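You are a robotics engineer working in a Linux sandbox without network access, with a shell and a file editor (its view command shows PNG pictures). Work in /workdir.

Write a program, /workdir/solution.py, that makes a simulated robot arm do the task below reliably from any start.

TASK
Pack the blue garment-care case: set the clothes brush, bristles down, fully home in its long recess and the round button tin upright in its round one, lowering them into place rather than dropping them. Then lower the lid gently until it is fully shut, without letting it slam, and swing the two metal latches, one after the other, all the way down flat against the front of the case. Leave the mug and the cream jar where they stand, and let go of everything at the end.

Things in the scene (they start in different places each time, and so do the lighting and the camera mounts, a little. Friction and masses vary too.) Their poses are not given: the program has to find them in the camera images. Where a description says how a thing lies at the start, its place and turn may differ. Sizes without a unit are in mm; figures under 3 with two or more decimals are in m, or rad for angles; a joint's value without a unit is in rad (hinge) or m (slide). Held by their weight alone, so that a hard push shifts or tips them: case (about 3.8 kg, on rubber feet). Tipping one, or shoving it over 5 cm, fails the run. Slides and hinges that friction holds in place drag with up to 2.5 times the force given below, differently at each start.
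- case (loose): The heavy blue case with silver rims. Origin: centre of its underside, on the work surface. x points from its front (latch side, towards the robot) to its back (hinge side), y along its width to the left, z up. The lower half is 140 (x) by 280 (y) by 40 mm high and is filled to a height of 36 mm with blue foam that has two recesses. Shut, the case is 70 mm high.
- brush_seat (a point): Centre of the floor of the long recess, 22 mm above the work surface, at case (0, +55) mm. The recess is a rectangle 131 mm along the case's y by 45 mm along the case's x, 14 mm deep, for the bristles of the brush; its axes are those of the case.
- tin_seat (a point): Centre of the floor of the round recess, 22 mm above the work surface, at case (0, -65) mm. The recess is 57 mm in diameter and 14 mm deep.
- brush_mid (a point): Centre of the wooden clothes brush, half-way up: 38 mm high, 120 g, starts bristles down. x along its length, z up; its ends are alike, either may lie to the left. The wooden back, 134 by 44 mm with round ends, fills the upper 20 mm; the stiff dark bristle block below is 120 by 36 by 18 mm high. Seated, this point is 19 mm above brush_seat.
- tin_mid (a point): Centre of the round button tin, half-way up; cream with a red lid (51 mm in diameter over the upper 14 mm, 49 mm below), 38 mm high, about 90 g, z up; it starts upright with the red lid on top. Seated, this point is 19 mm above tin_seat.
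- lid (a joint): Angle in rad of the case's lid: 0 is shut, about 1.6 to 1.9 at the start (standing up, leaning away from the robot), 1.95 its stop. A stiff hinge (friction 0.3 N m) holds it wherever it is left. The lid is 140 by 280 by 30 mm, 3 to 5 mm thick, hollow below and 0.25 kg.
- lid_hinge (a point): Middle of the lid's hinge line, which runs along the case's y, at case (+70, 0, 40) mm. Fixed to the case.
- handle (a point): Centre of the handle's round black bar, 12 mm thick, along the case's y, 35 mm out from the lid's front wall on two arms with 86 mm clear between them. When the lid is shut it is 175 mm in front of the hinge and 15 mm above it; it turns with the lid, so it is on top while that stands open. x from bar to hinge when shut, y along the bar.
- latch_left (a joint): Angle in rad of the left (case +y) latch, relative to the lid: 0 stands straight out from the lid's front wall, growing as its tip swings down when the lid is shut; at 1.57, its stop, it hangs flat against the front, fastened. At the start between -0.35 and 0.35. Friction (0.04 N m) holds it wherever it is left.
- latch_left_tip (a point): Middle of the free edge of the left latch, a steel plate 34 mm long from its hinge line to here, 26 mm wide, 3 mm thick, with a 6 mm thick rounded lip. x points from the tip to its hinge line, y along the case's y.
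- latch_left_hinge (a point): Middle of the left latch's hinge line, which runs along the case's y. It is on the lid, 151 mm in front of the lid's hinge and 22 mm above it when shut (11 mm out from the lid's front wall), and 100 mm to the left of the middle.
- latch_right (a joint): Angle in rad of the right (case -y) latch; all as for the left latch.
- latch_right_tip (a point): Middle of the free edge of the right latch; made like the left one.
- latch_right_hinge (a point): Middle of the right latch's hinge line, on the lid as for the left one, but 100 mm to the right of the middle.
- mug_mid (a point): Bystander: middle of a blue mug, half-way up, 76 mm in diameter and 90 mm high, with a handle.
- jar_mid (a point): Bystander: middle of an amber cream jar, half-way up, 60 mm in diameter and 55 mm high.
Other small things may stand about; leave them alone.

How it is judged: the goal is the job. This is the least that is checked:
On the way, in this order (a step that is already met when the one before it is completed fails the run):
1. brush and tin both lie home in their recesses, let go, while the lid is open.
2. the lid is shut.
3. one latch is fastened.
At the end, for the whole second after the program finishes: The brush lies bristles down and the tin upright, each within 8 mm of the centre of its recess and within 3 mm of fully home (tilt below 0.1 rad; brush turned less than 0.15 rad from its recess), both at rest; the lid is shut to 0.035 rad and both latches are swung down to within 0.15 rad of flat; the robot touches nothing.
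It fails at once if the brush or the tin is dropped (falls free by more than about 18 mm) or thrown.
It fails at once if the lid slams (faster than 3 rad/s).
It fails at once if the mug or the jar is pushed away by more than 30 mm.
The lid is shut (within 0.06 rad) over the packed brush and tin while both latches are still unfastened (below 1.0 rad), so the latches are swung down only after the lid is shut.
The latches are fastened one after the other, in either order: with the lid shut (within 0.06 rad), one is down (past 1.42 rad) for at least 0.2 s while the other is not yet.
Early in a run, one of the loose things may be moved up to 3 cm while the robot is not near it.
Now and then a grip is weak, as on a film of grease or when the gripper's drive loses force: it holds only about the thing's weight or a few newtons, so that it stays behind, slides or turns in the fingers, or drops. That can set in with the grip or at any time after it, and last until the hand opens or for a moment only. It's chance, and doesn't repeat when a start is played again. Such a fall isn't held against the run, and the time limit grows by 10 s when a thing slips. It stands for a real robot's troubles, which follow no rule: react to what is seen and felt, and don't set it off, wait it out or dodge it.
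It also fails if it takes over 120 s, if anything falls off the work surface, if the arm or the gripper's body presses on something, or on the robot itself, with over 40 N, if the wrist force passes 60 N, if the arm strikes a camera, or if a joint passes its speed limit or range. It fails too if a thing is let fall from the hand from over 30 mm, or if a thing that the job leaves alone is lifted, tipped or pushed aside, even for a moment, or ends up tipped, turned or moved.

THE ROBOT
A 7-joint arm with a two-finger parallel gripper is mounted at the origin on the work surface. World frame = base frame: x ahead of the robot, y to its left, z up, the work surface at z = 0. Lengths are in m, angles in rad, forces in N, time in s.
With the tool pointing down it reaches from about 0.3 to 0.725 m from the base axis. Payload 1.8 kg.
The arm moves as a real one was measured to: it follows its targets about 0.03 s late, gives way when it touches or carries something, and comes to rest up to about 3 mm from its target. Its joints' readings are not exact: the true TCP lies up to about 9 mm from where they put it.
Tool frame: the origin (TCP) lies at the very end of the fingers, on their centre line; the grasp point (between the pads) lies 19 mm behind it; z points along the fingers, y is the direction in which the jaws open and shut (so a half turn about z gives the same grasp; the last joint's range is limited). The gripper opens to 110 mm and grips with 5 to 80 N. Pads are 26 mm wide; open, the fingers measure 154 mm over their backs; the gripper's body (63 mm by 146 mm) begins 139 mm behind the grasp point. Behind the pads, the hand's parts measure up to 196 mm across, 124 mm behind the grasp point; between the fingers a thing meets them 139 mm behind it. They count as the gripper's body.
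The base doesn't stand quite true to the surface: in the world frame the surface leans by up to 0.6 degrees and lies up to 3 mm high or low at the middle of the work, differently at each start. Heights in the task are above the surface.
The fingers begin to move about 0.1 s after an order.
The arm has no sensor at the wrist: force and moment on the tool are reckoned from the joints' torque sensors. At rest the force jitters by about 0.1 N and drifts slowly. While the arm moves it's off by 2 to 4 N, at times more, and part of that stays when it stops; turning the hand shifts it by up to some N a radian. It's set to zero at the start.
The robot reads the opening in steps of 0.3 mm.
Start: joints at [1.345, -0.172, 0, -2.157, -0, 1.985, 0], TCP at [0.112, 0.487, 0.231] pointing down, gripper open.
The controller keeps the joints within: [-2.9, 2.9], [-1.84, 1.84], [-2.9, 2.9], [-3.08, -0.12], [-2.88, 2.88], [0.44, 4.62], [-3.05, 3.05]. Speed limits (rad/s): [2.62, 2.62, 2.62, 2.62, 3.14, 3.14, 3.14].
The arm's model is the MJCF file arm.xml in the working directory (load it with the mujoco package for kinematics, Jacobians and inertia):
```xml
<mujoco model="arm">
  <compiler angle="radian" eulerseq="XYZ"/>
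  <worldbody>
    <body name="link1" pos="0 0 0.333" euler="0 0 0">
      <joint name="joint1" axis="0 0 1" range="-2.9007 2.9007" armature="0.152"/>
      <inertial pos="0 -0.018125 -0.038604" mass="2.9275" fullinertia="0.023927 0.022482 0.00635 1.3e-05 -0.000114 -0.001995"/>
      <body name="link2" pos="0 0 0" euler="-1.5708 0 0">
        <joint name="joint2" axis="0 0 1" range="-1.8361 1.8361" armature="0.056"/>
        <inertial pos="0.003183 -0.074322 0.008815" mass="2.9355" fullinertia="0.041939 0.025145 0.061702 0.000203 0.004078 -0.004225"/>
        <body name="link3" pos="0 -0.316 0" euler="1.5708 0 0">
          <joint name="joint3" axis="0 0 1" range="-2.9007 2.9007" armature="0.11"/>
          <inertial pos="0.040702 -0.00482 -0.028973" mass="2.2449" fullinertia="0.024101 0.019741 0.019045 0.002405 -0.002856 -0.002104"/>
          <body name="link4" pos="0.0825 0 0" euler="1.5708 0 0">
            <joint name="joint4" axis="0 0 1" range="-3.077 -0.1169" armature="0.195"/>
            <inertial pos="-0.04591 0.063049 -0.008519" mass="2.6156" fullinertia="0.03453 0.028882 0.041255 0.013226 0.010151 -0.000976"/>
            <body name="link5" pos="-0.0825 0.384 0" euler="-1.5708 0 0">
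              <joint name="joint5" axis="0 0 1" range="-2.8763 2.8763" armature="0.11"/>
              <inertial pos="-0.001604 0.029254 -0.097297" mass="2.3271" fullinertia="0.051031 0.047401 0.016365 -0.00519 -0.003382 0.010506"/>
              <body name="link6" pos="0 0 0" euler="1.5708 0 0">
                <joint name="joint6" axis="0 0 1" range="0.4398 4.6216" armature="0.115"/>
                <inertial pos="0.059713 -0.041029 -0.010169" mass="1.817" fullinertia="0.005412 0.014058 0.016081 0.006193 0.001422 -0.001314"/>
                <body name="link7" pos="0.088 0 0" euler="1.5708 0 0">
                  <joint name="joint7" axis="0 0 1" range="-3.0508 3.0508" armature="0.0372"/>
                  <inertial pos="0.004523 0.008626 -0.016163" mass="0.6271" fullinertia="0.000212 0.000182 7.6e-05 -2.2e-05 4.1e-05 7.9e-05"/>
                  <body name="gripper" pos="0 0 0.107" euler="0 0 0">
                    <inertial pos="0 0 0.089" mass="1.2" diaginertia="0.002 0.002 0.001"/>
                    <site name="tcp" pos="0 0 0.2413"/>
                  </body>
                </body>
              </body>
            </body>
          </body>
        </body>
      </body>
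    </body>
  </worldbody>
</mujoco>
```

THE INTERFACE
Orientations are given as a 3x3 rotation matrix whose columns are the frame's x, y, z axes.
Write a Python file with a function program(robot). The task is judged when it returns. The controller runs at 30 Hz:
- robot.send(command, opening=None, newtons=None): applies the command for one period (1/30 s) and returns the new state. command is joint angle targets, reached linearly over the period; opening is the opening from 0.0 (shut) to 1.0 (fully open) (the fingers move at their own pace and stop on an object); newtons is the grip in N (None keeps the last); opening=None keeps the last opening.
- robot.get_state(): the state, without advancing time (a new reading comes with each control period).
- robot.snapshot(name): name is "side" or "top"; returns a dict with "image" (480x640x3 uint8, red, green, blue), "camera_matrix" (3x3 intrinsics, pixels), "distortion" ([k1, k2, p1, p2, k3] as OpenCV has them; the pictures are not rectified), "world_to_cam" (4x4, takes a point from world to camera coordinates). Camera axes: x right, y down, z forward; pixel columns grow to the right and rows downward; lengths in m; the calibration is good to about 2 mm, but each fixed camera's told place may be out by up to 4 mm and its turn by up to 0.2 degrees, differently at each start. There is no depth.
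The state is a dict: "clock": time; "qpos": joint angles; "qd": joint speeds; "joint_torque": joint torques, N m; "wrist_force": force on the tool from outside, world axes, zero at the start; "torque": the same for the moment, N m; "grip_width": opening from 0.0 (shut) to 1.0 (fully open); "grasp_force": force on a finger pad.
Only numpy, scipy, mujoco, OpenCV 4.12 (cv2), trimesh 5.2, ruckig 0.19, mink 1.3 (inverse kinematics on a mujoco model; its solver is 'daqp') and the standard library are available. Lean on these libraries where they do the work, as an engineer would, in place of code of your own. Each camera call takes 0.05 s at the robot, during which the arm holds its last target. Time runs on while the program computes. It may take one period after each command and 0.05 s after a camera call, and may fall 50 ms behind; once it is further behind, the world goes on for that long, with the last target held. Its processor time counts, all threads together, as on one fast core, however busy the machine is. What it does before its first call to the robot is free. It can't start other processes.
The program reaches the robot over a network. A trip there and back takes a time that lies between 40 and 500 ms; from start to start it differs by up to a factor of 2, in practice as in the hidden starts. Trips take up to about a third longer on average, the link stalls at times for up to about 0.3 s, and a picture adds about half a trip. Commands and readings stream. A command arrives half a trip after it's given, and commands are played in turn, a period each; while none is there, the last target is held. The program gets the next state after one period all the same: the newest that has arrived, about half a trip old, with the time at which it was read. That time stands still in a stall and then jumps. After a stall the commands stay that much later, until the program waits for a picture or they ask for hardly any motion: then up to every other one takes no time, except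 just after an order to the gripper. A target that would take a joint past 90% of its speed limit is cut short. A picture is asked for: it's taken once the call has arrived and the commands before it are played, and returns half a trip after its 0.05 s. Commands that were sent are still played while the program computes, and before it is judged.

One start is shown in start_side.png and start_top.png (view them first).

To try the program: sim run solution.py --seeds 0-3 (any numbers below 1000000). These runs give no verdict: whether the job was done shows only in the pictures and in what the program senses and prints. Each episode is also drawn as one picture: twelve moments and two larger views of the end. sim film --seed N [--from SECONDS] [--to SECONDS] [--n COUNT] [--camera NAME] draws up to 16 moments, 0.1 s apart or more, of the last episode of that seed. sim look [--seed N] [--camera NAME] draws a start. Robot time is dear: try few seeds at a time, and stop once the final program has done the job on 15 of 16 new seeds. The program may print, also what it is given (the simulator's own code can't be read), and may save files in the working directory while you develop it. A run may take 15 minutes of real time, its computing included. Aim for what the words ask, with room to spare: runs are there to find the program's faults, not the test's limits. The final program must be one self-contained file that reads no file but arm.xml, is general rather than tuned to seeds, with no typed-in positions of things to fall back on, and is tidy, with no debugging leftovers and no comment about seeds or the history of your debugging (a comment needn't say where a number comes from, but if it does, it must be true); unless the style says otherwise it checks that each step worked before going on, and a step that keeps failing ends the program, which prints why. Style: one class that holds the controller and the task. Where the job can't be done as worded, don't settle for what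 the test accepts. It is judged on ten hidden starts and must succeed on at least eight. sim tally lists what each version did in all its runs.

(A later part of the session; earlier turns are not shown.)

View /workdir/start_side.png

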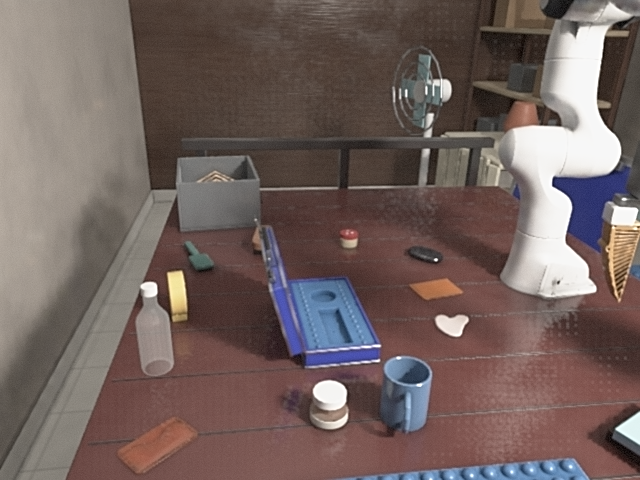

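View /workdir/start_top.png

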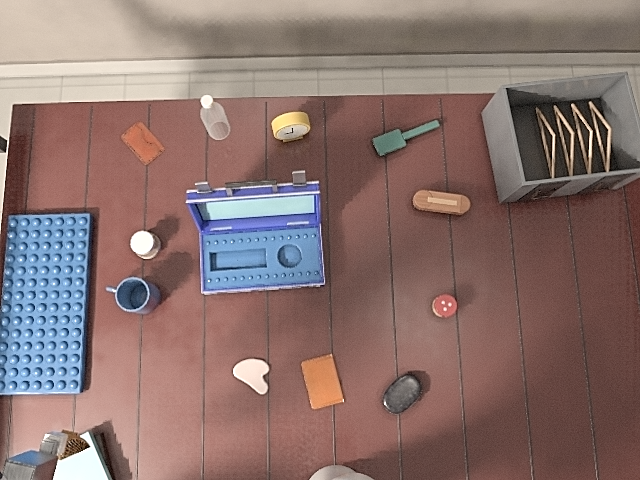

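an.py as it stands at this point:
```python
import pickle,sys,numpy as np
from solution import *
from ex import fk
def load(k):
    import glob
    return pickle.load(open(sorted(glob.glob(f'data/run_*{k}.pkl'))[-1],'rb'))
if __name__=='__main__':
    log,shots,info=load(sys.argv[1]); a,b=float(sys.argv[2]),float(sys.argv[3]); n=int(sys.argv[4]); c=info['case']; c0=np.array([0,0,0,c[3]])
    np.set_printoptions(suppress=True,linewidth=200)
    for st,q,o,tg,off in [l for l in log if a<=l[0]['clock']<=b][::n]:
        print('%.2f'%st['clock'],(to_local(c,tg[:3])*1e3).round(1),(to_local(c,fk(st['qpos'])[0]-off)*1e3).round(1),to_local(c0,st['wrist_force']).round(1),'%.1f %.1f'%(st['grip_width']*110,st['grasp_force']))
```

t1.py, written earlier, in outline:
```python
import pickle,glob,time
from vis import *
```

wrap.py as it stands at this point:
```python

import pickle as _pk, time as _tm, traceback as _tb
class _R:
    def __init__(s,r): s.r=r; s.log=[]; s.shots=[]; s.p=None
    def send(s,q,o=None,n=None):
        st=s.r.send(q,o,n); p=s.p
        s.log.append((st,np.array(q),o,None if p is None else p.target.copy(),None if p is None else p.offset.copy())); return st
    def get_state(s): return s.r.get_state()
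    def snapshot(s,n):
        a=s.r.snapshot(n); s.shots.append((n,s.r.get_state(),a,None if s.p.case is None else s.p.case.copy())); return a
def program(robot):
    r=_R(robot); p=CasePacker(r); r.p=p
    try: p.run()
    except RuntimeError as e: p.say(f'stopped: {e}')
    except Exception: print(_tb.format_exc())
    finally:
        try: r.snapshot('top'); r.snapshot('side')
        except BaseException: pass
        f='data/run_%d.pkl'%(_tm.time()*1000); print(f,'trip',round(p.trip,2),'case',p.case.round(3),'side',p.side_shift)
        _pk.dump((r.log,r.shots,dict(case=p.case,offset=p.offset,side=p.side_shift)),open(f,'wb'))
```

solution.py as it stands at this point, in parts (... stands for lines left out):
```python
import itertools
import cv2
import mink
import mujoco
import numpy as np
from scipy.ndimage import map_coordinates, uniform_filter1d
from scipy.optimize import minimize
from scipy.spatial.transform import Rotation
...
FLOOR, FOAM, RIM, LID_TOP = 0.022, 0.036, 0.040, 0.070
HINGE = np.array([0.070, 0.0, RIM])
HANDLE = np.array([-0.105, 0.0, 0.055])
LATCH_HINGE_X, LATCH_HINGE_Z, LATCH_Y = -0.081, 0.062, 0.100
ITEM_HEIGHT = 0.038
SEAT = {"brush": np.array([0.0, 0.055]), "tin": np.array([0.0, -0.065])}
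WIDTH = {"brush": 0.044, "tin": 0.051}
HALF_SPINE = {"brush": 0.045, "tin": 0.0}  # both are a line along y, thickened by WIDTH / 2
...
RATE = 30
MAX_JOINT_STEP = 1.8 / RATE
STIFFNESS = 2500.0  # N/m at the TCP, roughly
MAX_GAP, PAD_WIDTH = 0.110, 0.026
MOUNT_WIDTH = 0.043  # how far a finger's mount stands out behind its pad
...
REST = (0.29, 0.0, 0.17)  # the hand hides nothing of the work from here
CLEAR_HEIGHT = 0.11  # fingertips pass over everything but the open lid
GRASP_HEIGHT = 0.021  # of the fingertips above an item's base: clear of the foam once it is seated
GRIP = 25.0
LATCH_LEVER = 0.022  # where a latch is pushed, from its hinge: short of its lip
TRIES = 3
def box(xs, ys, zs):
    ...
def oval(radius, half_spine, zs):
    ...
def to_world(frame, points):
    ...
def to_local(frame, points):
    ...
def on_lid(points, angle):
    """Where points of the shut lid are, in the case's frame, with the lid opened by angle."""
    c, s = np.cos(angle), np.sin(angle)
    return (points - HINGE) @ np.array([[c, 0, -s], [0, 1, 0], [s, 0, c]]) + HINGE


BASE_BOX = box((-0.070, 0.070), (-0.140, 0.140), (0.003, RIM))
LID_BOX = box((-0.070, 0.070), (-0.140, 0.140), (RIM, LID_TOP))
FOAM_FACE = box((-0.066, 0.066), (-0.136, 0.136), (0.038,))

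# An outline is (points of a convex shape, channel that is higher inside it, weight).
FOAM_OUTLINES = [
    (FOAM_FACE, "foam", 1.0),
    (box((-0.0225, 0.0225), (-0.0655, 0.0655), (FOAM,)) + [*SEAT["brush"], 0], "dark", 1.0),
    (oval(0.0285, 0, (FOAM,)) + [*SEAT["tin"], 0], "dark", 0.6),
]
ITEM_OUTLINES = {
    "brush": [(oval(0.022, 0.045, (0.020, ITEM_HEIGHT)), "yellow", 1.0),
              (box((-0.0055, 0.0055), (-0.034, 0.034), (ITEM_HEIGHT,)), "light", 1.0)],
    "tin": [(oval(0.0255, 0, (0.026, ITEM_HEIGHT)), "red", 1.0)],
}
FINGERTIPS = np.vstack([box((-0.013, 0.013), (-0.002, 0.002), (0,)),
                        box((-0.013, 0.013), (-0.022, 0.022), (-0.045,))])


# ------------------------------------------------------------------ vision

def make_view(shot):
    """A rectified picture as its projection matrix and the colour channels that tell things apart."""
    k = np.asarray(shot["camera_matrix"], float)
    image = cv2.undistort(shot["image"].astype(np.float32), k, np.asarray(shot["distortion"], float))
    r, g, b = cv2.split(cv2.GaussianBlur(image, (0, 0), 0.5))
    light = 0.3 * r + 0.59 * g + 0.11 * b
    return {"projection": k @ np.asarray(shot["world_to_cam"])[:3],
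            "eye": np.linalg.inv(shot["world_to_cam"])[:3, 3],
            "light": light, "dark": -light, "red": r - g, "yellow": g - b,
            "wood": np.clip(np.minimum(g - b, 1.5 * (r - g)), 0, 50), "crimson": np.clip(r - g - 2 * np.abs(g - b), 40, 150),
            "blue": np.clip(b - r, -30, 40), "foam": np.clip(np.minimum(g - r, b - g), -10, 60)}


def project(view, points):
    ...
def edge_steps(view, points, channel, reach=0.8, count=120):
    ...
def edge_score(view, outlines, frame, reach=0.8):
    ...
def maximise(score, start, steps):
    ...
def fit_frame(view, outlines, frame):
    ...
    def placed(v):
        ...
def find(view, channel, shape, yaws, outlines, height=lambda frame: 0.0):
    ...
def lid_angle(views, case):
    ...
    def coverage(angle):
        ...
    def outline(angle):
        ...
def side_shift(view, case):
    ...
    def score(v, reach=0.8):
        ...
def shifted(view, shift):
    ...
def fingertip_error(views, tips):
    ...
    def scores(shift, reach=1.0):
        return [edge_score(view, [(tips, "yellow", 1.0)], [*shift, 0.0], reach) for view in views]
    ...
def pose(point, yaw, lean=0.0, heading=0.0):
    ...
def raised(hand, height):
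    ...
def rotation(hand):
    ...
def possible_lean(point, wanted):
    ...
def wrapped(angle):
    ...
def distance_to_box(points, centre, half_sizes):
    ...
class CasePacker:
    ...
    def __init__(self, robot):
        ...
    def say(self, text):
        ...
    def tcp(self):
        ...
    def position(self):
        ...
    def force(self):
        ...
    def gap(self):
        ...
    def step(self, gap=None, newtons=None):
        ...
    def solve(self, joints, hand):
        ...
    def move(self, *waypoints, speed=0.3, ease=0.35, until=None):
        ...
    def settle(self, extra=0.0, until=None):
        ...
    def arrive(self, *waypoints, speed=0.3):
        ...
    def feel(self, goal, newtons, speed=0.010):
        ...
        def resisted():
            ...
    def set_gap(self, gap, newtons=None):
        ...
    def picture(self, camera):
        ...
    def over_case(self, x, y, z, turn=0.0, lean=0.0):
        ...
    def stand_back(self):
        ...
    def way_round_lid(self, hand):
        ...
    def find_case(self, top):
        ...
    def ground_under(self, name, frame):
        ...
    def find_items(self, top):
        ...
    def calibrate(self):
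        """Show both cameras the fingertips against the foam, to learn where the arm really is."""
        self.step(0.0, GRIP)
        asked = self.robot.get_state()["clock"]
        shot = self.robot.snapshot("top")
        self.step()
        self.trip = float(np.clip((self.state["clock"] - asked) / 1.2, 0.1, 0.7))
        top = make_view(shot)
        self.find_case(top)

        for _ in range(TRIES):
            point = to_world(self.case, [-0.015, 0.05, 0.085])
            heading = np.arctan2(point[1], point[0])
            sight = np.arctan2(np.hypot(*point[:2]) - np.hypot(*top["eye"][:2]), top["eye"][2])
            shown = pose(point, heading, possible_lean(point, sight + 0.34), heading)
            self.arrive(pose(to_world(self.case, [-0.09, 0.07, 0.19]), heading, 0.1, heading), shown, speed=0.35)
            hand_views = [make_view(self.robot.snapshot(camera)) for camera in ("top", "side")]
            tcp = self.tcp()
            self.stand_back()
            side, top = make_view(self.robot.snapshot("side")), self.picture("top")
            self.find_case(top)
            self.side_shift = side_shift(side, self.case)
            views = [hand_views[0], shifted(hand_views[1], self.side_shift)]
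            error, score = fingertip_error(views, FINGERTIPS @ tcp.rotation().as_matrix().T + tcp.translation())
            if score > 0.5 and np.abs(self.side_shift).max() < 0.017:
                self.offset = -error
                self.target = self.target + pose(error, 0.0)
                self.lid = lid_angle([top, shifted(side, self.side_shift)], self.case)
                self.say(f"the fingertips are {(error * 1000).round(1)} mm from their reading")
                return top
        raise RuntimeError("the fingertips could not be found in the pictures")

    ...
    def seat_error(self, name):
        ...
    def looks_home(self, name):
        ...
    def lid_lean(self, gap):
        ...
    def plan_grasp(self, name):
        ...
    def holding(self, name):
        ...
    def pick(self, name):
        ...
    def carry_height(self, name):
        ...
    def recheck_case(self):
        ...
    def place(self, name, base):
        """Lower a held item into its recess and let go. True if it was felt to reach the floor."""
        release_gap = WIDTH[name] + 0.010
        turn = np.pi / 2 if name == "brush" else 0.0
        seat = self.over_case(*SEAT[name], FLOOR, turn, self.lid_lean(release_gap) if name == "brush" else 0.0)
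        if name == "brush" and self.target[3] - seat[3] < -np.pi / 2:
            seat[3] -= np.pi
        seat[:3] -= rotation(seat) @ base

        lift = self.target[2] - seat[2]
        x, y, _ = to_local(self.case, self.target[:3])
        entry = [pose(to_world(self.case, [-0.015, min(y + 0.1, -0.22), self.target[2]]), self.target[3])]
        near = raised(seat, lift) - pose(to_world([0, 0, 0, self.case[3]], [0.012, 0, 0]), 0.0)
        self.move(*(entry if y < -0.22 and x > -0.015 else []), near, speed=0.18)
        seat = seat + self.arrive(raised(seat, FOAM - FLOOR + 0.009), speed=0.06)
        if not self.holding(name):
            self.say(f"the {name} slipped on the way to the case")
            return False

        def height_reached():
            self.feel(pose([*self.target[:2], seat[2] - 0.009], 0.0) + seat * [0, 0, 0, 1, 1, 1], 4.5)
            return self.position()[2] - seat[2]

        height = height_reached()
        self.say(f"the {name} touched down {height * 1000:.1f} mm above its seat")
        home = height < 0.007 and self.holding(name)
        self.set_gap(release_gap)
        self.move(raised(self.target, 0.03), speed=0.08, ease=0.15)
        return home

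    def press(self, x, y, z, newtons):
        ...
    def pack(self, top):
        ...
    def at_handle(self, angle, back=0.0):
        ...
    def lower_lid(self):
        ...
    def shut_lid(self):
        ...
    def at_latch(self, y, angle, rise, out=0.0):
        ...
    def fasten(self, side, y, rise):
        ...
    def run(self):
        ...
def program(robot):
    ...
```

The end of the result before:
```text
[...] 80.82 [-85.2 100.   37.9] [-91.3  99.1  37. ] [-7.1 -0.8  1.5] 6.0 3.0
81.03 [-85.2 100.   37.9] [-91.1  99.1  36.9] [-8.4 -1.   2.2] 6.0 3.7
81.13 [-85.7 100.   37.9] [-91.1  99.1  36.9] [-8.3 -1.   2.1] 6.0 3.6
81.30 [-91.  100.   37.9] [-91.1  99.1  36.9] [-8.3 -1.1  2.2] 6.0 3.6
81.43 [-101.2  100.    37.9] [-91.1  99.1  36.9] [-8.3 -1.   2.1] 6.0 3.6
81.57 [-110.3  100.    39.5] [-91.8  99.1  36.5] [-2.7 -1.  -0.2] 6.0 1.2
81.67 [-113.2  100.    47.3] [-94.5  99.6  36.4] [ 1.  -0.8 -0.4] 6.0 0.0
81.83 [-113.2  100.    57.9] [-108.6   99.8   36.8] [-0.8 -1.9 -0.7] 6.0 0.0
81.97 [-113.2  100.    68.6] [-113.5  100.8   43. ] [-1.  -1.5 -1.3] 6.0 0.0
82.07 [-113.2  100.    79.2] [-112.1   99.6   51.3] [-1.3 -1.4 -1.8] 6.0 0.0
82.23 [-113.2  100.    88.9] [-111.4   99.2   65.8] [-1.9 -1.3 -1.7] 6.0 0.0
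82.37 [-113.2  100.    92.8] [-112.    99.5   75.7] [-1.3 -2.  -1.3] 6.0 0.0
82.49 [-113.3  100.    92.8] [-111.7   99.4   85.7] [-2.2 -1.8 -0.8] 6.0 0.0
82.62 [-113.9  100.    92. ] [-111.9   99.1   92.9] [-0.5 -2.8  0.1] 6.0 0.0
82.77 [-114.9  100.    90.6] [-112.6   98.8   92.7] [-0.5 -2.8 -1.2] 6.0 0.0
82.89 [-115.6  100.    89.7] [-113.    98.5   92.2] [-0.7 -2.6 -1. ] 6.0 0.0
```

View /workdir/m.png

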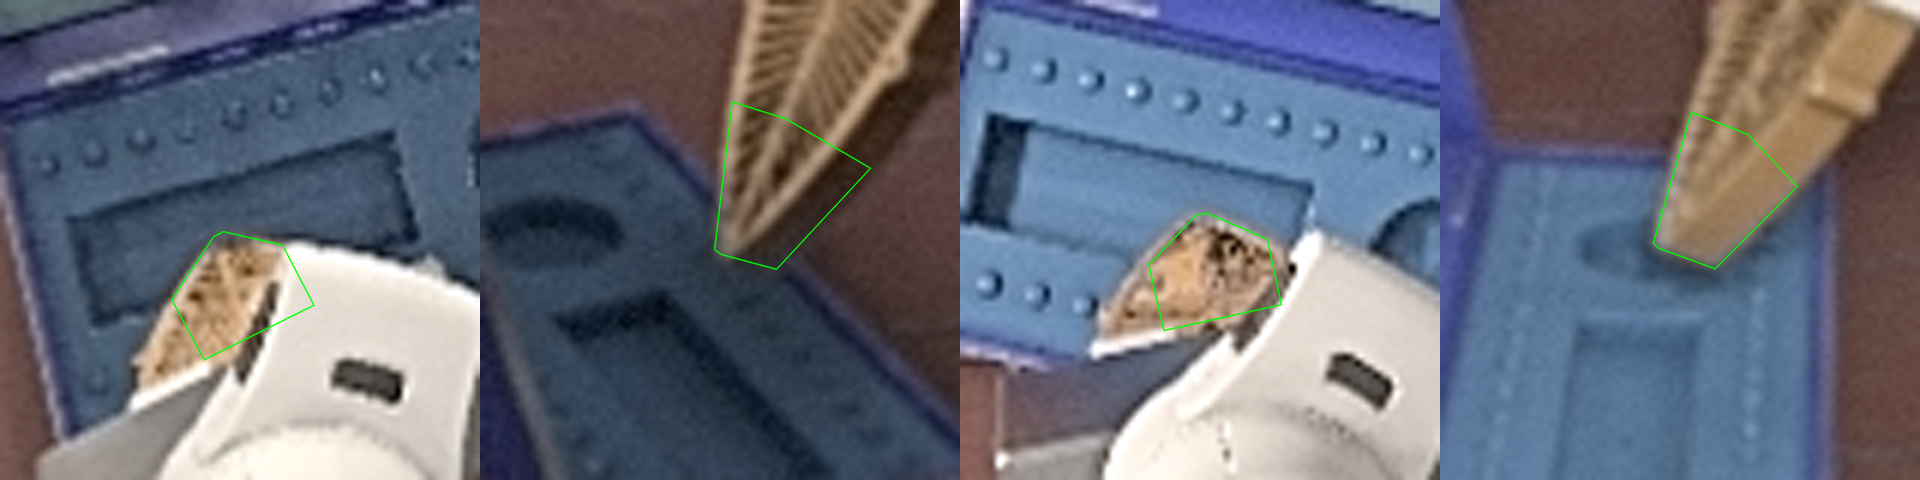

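```bash
cd /workdir; cat > t3.py <<'E'
from an import *
from t1 import draw
log,shots,info=load(sys.argv[1]); c=info['case']; print([(i,s[0],round(s[1]['clock'],1)) for i,s in enumerate(shots)])
pts=[to_world(c,LID_BOX),to_world(c,HANDLE+box((-.006,.006),(-.05,.05),(-.006,.006)))]
lat=[to_world(c,box((-.0825,-.0795),(y-.013,y+.013),(.028,.062))) for y in(.1,-.1)]
ims=[]
for i in(-4,-3,-2,-1):
    n,st,a,_=shots[i]; v=make_view(a)
    if n=='side': v=shifted(v,info['side'])
    ims.append(draw(v,a,pts+(lat if i>-3 else []),to_world(c,[-.03,0,.05]),72 if n=='top' else 54,6 if n=='top' else 8))
cv2.imwrite('m.png',np.vstack([np.hstack(ims[:2]),np.hstack(ims[2:])]))
E
python t3.py 3826; python an.py 3826 56 65 6; echo;  python an.py 3826 94 97.5 4; echo; python an.py 3826 13 16 6
```

View /workdir/m.png

```text
[(0, 'top', 0.3), (1, 'top', 4.2), (2, 'side', 4.7), (3, 'side', 7.2), (4, 'top', 7.7), (5, 'top', 14.6), (6, 'top', 26.8), (7, 'top', 33.4), (8, 'top', 43.6), (9, 'top', 53.0), (10, 'top', 68.1), (11, 'side', 68.5), (12, 'top', 113.2), (13, 'side', 113.7)]
56.03 [116.5  -0.  225.6] [112.5   0.  242.5] [ 0.1 -0.7  0. ] 45.9 0.0
56.20 [120.3  -0.  210.8] [112.6  -0.3 239. ] [ 0.2 -0.3  0.8] 45.9 0.0
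56.43 [123.1  -0.  199.9] [115.4  -0.3 226.4] [-0.8 -0.  -0.6] 45.9 0.0
56.63 [124.1  -0.  195.8] [119.7   0.1 210.5] [0.4 0.1 0.1] 45.9 0.0
56.83 [124.2  -0.  195.5] [122.5   0.2 199.7] [ 0.3 -1.4 -0.8] 45.9 0.0
57.03 [124.2  -0.  195.5] [123.9   0.3 195.3] [ 0.7 -1.1 -0.9] 45.9 0.0
57.23 [124.2  -0.  195.5] [124.    0.3 195.2] [ 0.7 -1.2 -0.8] 45.9 0.0
57.42 [124.2  -0.  195.5] [124.    0.3 195.2] [ 0.6 -1.2 -0.7] 45.9 0.0
57.62 [124.2  -0.  195.5] [124.    0.3 195.2] [ 0.6 -1.1 -0.8] 39.1 0.0
57.75 [124.2  -0.  195.5] [126.8   0.3 197. ] [3.4 1.4 3.7] 9.4 12.0
58.02 [124.2  -0.  195.5] [127.    0.4 197.1] [1.5 0.4 2.5] 9.4 12.0
58.23 [122.2  -0.  196. ] [127.    0.4 197.1] [1.5 0.5 2.4] 9.4 12.0
58.42 [113.4  -0.  198. ] [127.    0.4 197.1] [1.5 0.4 2.4] 9.4 12.0
58.62 [ 97.8  -0.  200.7] [125.7   0.4 197.4] [5.6 1.  1.1] 9.4 12.0
58.81 [ 79.9  -0.  202.3] [115.1   0.4 200.2] [4.8 0.1 0.5] 9.4 12.0
58.99 [ 62.   -0.  202.1] [ 99.6   0.3 203.2] [ 4.7 -0.5  0.7] 9.4 12.0
59.23 [ 44.2  -0.  200. ] [ 78.5   0.3 205.1] [ 4.6 -0.   3.2] 9.4 12.0
59.41 [ 26.7  -0.  196.2] [ 62.6   0.3 204.9] [ 5.1 -1.   4.2] 9.4 12.0
59.62 [  9.7  -0.  190.5] [ 43.6   0.3 202.1] [ 4.2 -1.8  4. ] 9.4 12.0
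59.80 [ -6.7  -0.  183.1] [ 27.1   0.4 197.6] [ 4.  -0.3  4.1] 9.4 12.0
59.99 [-22.2  -0.  174.2] [ 10.5   0.4 191.3] [ 2.6 -1.2  3. ] 9.4 12.0
60.20 [-36.7  -0.  163.6] [ -6.7   0.5 182.9] [ 1.3 -0.9  2.6] 9.4 12.0
60.42 [-50.1  -0.  151.7] [-24.3   0.6 172.3] [ 2.3 -0.9  3.6] 9.4 12.0
60.62 [-62.2  -0.  138.4] [-38.5   0.8 160.8] [ 2.2 -0.2  3.5] 9.4 12.0
60.81 [-72.8  -0.  123.9] [-50.8   0.9 149.5] [2.3 0.2 2.1] 9.4 12.0
61.00 [-81.9  -0.  108.5] [-62.    1.  136.2] [1.2 0.6 1.5] 9.4 12.0
61.21 [-89.4  -0.   92.2] [-72.8   1.2 121.3] [3.9 0.3 1.3] 9.4 12.0
61.39 [-95.2  -0.   75.4] [-80.7   1.3 108.1] [3.8 1.1 2. ] 9.4 12.0
61.60 [-98.9  -0.   61.1] [-88.8   1.5  90.5] [1.5 0.4 2.7] 9.4 12.0
61.83 [-100.3   -0.    54.1] [-95.2   1.8  71.1] [1.6 1.2 1.9] 9.4 12.0
62.02 [-100.6   -0.    52.9] [-97.9   2.   59.2] [2.2 1.2 1.9] 9.4 12.0
62.21 [-100.6   -0.    52.9] [-98.5   2.   55.4] [2.2 2.2 2.5] 9.4 12.0
62.42 [-100.6   -0.    52.9] [-98.5   2.   55.3] [2.  2.5 2.7] 9.4 12.0
62.63 [-100.6   -0.    52.1] [-98.5   2.   55.3] [2.  2.5 2.7] 9.4 12.0
62.80 [-100.8   -0.    49.7] [-98.5   2.   55.3] [1.9 2.5 2.7] 9.4 12.0
63.01 [-100.9   -0.    47.3] [-98.6   2.   54.2] [1.7 3.  3.2] 9.4 12.0
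63.23 [-101.    -0.    44.9] [-99.    2.   51.2] [1.4 3.  3.1] 9.4 12.0
63.38 [-101.2   -0.    42.5] [-99.1   2.   50. ] [2.  2.8 2.9] 9.4 12.0
63.61 [-101.3   -0.    40.1] [-99.4   2.1  46.8] [2.4 1.7 3.4] 9.4 12.0
63.79 [-101.5   -0.    37.7] [-99.6   2.1  44.7] [2.6 1.4 3.5] 9.4 12.0
64.03 [-101.6   -0.    35.3] [-99.7   2.1  42.6] [-0.6  0.9  7.9] 9.4 12.0
64.22 [-101.3    0.    40.1] [-99.6   2.1  42.1] [-1.2 -0.  11.2] 9.4 12.0
64.43 [-101.3    0.    40.7] [-99.5   2.1  41.5] [-2.6 -0.6 14.6] 9.4 12.0
64.58 [-101.3    0.    40.7] [-99.4   2.1  41.8] [-0.2  0.9  5.5] 9.4 12.0
64.82 [-101.3    0.    40.7] [-99.5   2.1  41.9] [0.9 0.9 4.6] 9.4 12.0

94.00 [-103.8 -100.    40.4] [-107.3 -100.1   39.8] [-4.6 -1.5  0.6] 6.0 1.4
94.19 [-102.8 -100.    40.3] [-107.3 -100.1   39.8] [-4.6 -1.4  0.6] 6.0 1.4
94.33 [-101.7 -100.    40.1] [-107.3 -100.1   39.8] [-4.6 -1.4  0.7] 6.0 1.4
94.46 [-100.7 -100.    40. ] [-106.8 -100.1   39.6] [-4.6 -1.3  0.8] 6.0 1.4
94.53 [ -99.6 -100.    39.8] [-106.3 -100.1   39.4] [-4.8 -1.3  0.9] 6.0 1.4
94.69 [ -98.5 -100.    39.7] [-105.2 -100.1   38.9] [-4.9 -1.1  0.5] 6.0 1.5
94.83 [ -97.5 -100.    39.6] [-104.9 -100.1   38.8] [-5.1 -1.2  0.8] 6.0 1.5
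94.94 [ -96.4 -100.    39.4] [-104.6 -100.1   38.8] [-5.  -1.3  1. ] 6.0 1.5
95.09 [ -95.4 -100.    39.3] [-103.4 -100.1   38.5] [-5.  -0.9  0.6] 6.0 1.5
95.26 [ -94.3 -100.    39.1] [-102.3 -100.1   38.1] [-5.5 -0.8  0.3] 6.0 1.6
95.38 [ -93.3 -100.    39. ] [-101.3 -100.1   38. ] [-5.4 -0.8  0.3] 6.0 1.6
95.53 [ -92.2 -100.    38.8] [-100.4 -100.1   37.6] [-5.2 -0.4 -0.3] 6.0 1.6
95.65 [ -91.1 -100.    38.7] [ -99.5 -100.1   37.5] [-5.2 -0.4 -0.3] 6.0 1.6
95.80 [ -90.1 -100.    38.6] [ -98.5 -100.1   37.2] [-5.7 -0.9 -0.8] 6.0 1.7
95.93 [ -89.  -100.    38.4] [ -97.5 -100.1   37. ] [-5.7 -0.9 -0.3] 6.0 1.7
96.05 [ -88.  -100.    38.3] [ -96.6 -100.1   36.8] [-5.8 -1.1 -0.6] 6.0 1.7
96.18 [ -86.9 -100.    38.1] [ -95.7 -100.1   36.5] [-5.  -1.  -0.9] 6.0 1.7
96.28 [ -85.9 -100.    38. ] [ -95.  -100.1   36.3] [-4.9 -1.1 -1.1] 6.0 1.7
96.45 [ -85.3 -100.    37.9] [ -93.7 -100.2   36.1] [-4.9 -1.5 -1.1] 6.0 1.8
96.59 [ -85.2 -100.    37.9] [ -92.6 -100.1   35.9] [-5.  -1.7 -1.3] 6.0 1.8
96.71 [ -85.2 -100.    37.9] [ -91.7 -100.1   35.7] [-4.8 -1.6 -1.7] 6.0 1.8
96.87 [ -85.2 -100.    37.9] [ -90.8 -100.1   35.5] [-6.  -1.5 -0.8] 6.0 2.3
96.98 [ -86.3 -100.    37.9] [ -90.8 -100.1   35.5] [-6.3 -1.6 -0.6] 6.0 2.5
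97.12 [ -93.3 -100.    37.9] [ -90.8 -100.1   35.5] [-6.4 -1.7 -0.7] 6.0 2.4
97.26 [-103.9 -100.    38. ] [ -90.8 -100.1   35.5] [-6.3 -1.6 -0.6] 6.0 2.5
97.39 [-111.6 -100.    40.8] [ -91.6 -100.3   35.5] [-2.3 -1.6 -1.4] 6.0 0.6

13.03 [ 137.2 -360.6   21.9] [ 137.8 -360.8   20.8] [ 1.1 -1.  -0.9] 41.7 25.0
13.25 [ 137.2 -360.6   25.7] [ 137.8 -360.8   20.8] [ 1.1 -1.  -0.8] 41.7 25.0
13.37 [ 137.4 -360.6   37.9] [ 137.8 -360.8   20.8] [ 1.1 -1.  -0.9] 41.7 25.0
13.60 [ 137.6 -360.7   53.7] [ 138.8 -361.    25.6] [ 0.9 -0.7 -2.4] 41.7 25.0
13.85 [ 137.8 -360.7   67.2] [ 138.9 -361.    43.8] [ 2.1 -1.1 -2.4] 41.7 25.0
14.02 [ 137.9 -360.7   72.6] [ 139.1 -361.1   57.3] [ 0.4 -1.3 -2.9] 41.7 25.0
14.69 [ 137.8 -360.7   73. ] [ 138.9 -361.    71.4] [ 1.1  0.1 -2. ] 41.7 25.0
14.90 [ 134.4 -358.4   73. ] [ 138.9 -361.    71.4] [ 1.1  0.1 -2. ] 41.7 25.0
15.09 [ 119.4 -348.5   73. ] [ 138.8 -360.8   71.3] [ 1.   0.  -1.9] 41.7 25.0
15.31 [  92.8 -330.8   73. ] [ 131.1 -356.    71.3] [ 1.9 -0.3 -1.8] 41.7 25.0
15.51 [  62.8 -311.    73. ] [ 113.3 -343.8   71.9] [1.  0.  0.5] 41.7 25.0
15.69 [  32.9 -291.1   73. ] [  86.1 -325.7   71.8] [ 0.5 -1.3 -1. ] 41.7 25.0
15.88 [   6.2 -269.4   73. ] [  58.1 -307.1   72.2] [ 0.   0.4 -0.5] 41.7 25.0
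```

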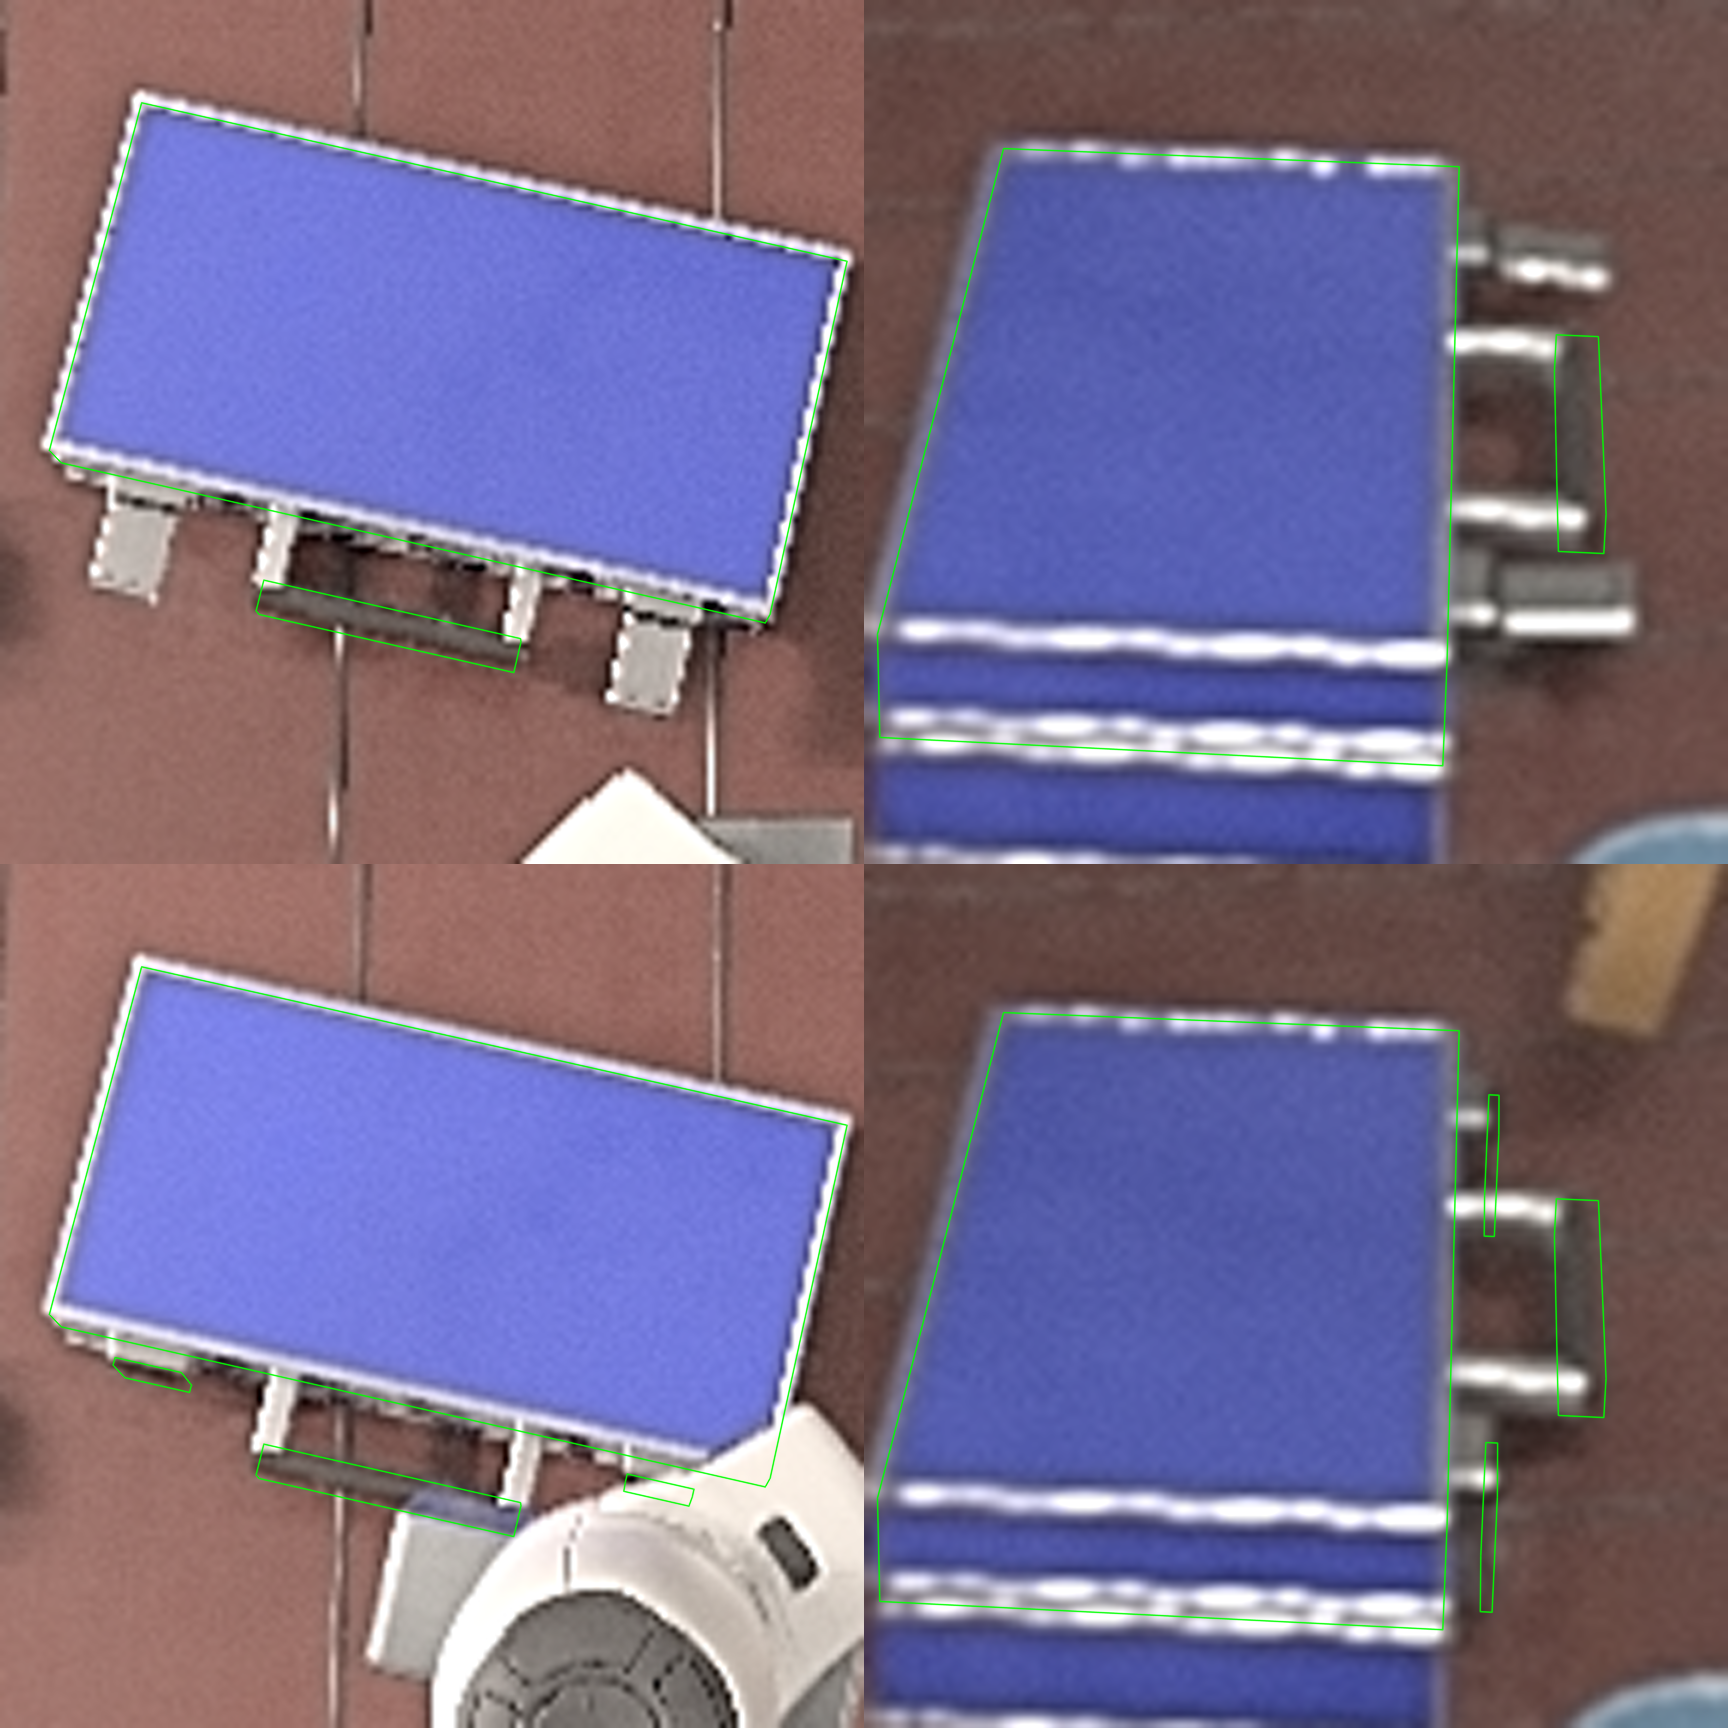

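```bash
cd /workdir; python - <<'E'
s=open('solution.py').read()
def rep(a,b):
    global s
    assert s.count(a)==1,a
    s=s.replace(a,b)
rep('''[-0.015, 0.05, 0.085])''','''[0.005, 0.08, 0.066])''')
rep('''shown = pose(point, heading, possible''','''yaw = heading + 2.75  # turns the wrist's bracket out of the top camera's way
            shown = pose(point, yaw, possible''')
rep('''[-0.09, 0.07, 0.19]), heading, 0.1''','''[-0.09, 0.08, 0.18]), yaw - 0.3, 0.1''')
rep('''(-0.022, 0.022), (-0.045,))''','''(-0.0175, 0.0175), (-0.035,))''')
rep('''[(tips, "yellow", 1.0)]''','''[(tips, "warm", 1.0)]''')
rep('''            "blue": np''','''            "warm": 150 * (r + g - 2 * b) / (r + g + b + 60),
            "blue": np''')
rep('''        self.move(*(entry if y < -0.22 and x > -0.015 else []), near, speed=0.18)
        seat = seat + self.arrive(raised(seat, FOAM - FLOOR + 0.009), speed=0.06)
''','''        self.move(*(entry if y < -0.22 and x > -0.015 else []), near, speed=0.18)
        hover = raised(seat, FOAM - FLOOR + 0.008)
        droop = self.arrive(raised(hover, 0.006), hover, speed=0.05)
        self.picture("side")
        seat = seat + droop * [1, 1, 0, 0, 0, 0]
        self.move(raised(seat, FOAM - FLOOR + 0.007), ease=0.07, speed=0.02)
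''')
open('solution.py','w').write(s)
E
cat solution.py wrap.py | sed 's/try: p.run()/try: p.pack(p.calibrate())/' > dbg.py; time sim run dbg.py --seeds 3-6
```

```text
seed 3: ran (46.04 s, 0.97 s of it while the program computed)
  peaks (forces smoothed over 0.04 s; joint_speed as a share of its limit): {'wrist_N': 9.59, 'joint_speed': 0.58}
  printed:
       6.6 s  the fingertips are [-1.4  1.7  0.3] mm from their reading
      22.5 s  the brush touched down -0.7 mm above its seat
      39.9 s  the tin touched down 2.6 mm above its seat
      43.4 s  packed: brush [ 0.9 -7.1] mm off, tin [ 2.4 -4.5] mm off
    data/run_1799218402922.pkl trip 0.25 case [0.551 0.073 0.    0.032] side [-0.00324522  0.         -0.00591055]
seed 4: ran (86.33 s, 1.84 s of it while the program computed)
  peaks (forces smoothed over 0.04 s; joint_speed as a share of its limit): {'wrist_N': 12.9, 'joint_speed': 0.56}
  printed:
       7.3 s  the fingertips are [-3.3 16.9  2. ] mm from their reading
      24.4 s  the brush touched down 2.5 mm above its seat
      42.7 s  the tin touched down 12.7 mm above its seat
      57.6 s  the fingers met something on the way down to the tin
      64.3 s  the fingers met something on the way down to the tin
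      79.3 s  the tin touched down 15.2 mm above its seat
      83.1 s  stopped: the tin could not be seated
    data/run_1799218544054.pkl trip 0.38 case [ 0.559  0.045  0.    -0.21 ] side [ 0.00059541  0.         -0.0005606 ]
seed 5: ran (79.78 s, 1.16 s of it while the program computed)
  peaks (forces smoothed over 0.04 s; joint_speed as a share of its limit): {'wrist_N': 13.02, 'joint_speed': 0.56}
  printed:
       7.1 s  the fingertips are [ -5.4 -10.3 -12.8] mm from their reading
      23.0 s  the brush touched down 5.9 mm above its seat
      40.0 s  the tin touched down 16.4 mm above its seat
      57.2 s  the tin touched down 4.8 mm above its seat
      73.3 s  the tin touched down 22.4 mm above its seat
      77.0 s  stopped: the tin is not to be seen upright
    data/run_1799218540527.pkl trip 0.37 case [ 0.565  0.14   0.    -0.125] side [ 0.00099158  0.         -0.00255693]
seed 6: ran (65.97 s, 1.38 s of it while the program computed)
  peaks (forces smoothed over 0.04 s; joint_speed as a share of its limit): {'wrist_N': 16.64, 'joint_speed': 0.66}
  printed:
       6.9 s  the fingertips are [ -7.5  -6.2 -11.4] mm from their reading
      21.5 s  the brush touched down 0.7 mm above its seat
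      38.3 s  the tin touched down 13.4 mm above its seat
      46.6 s  the fingers met something on the way down to the brush
      53.8 s  the fingers met something on the way down to the brush
      61.0 s  the fingers met something on the way down to the brush
      63.4 s  stopped: the brush could not be seated
    data/run_1799218446390.pkl trip 0.25 case [0.309 0.693 0.    0.046] side [-0.00150459  0.          0.00081088]
seed 3 drawn, picture: /workdir/pics/film_19_3.png
seed 4 drawn, picture: /workdir/pics/film_19_4.png
seed 5 drawn, picture: /workdir/pics/film_19_5.png
seed 6 drawn, picture: /workdir/pics/film_19_6.png
4 run

real	4m58.936s
user	0m0.063s
sys	0m0.023s
```

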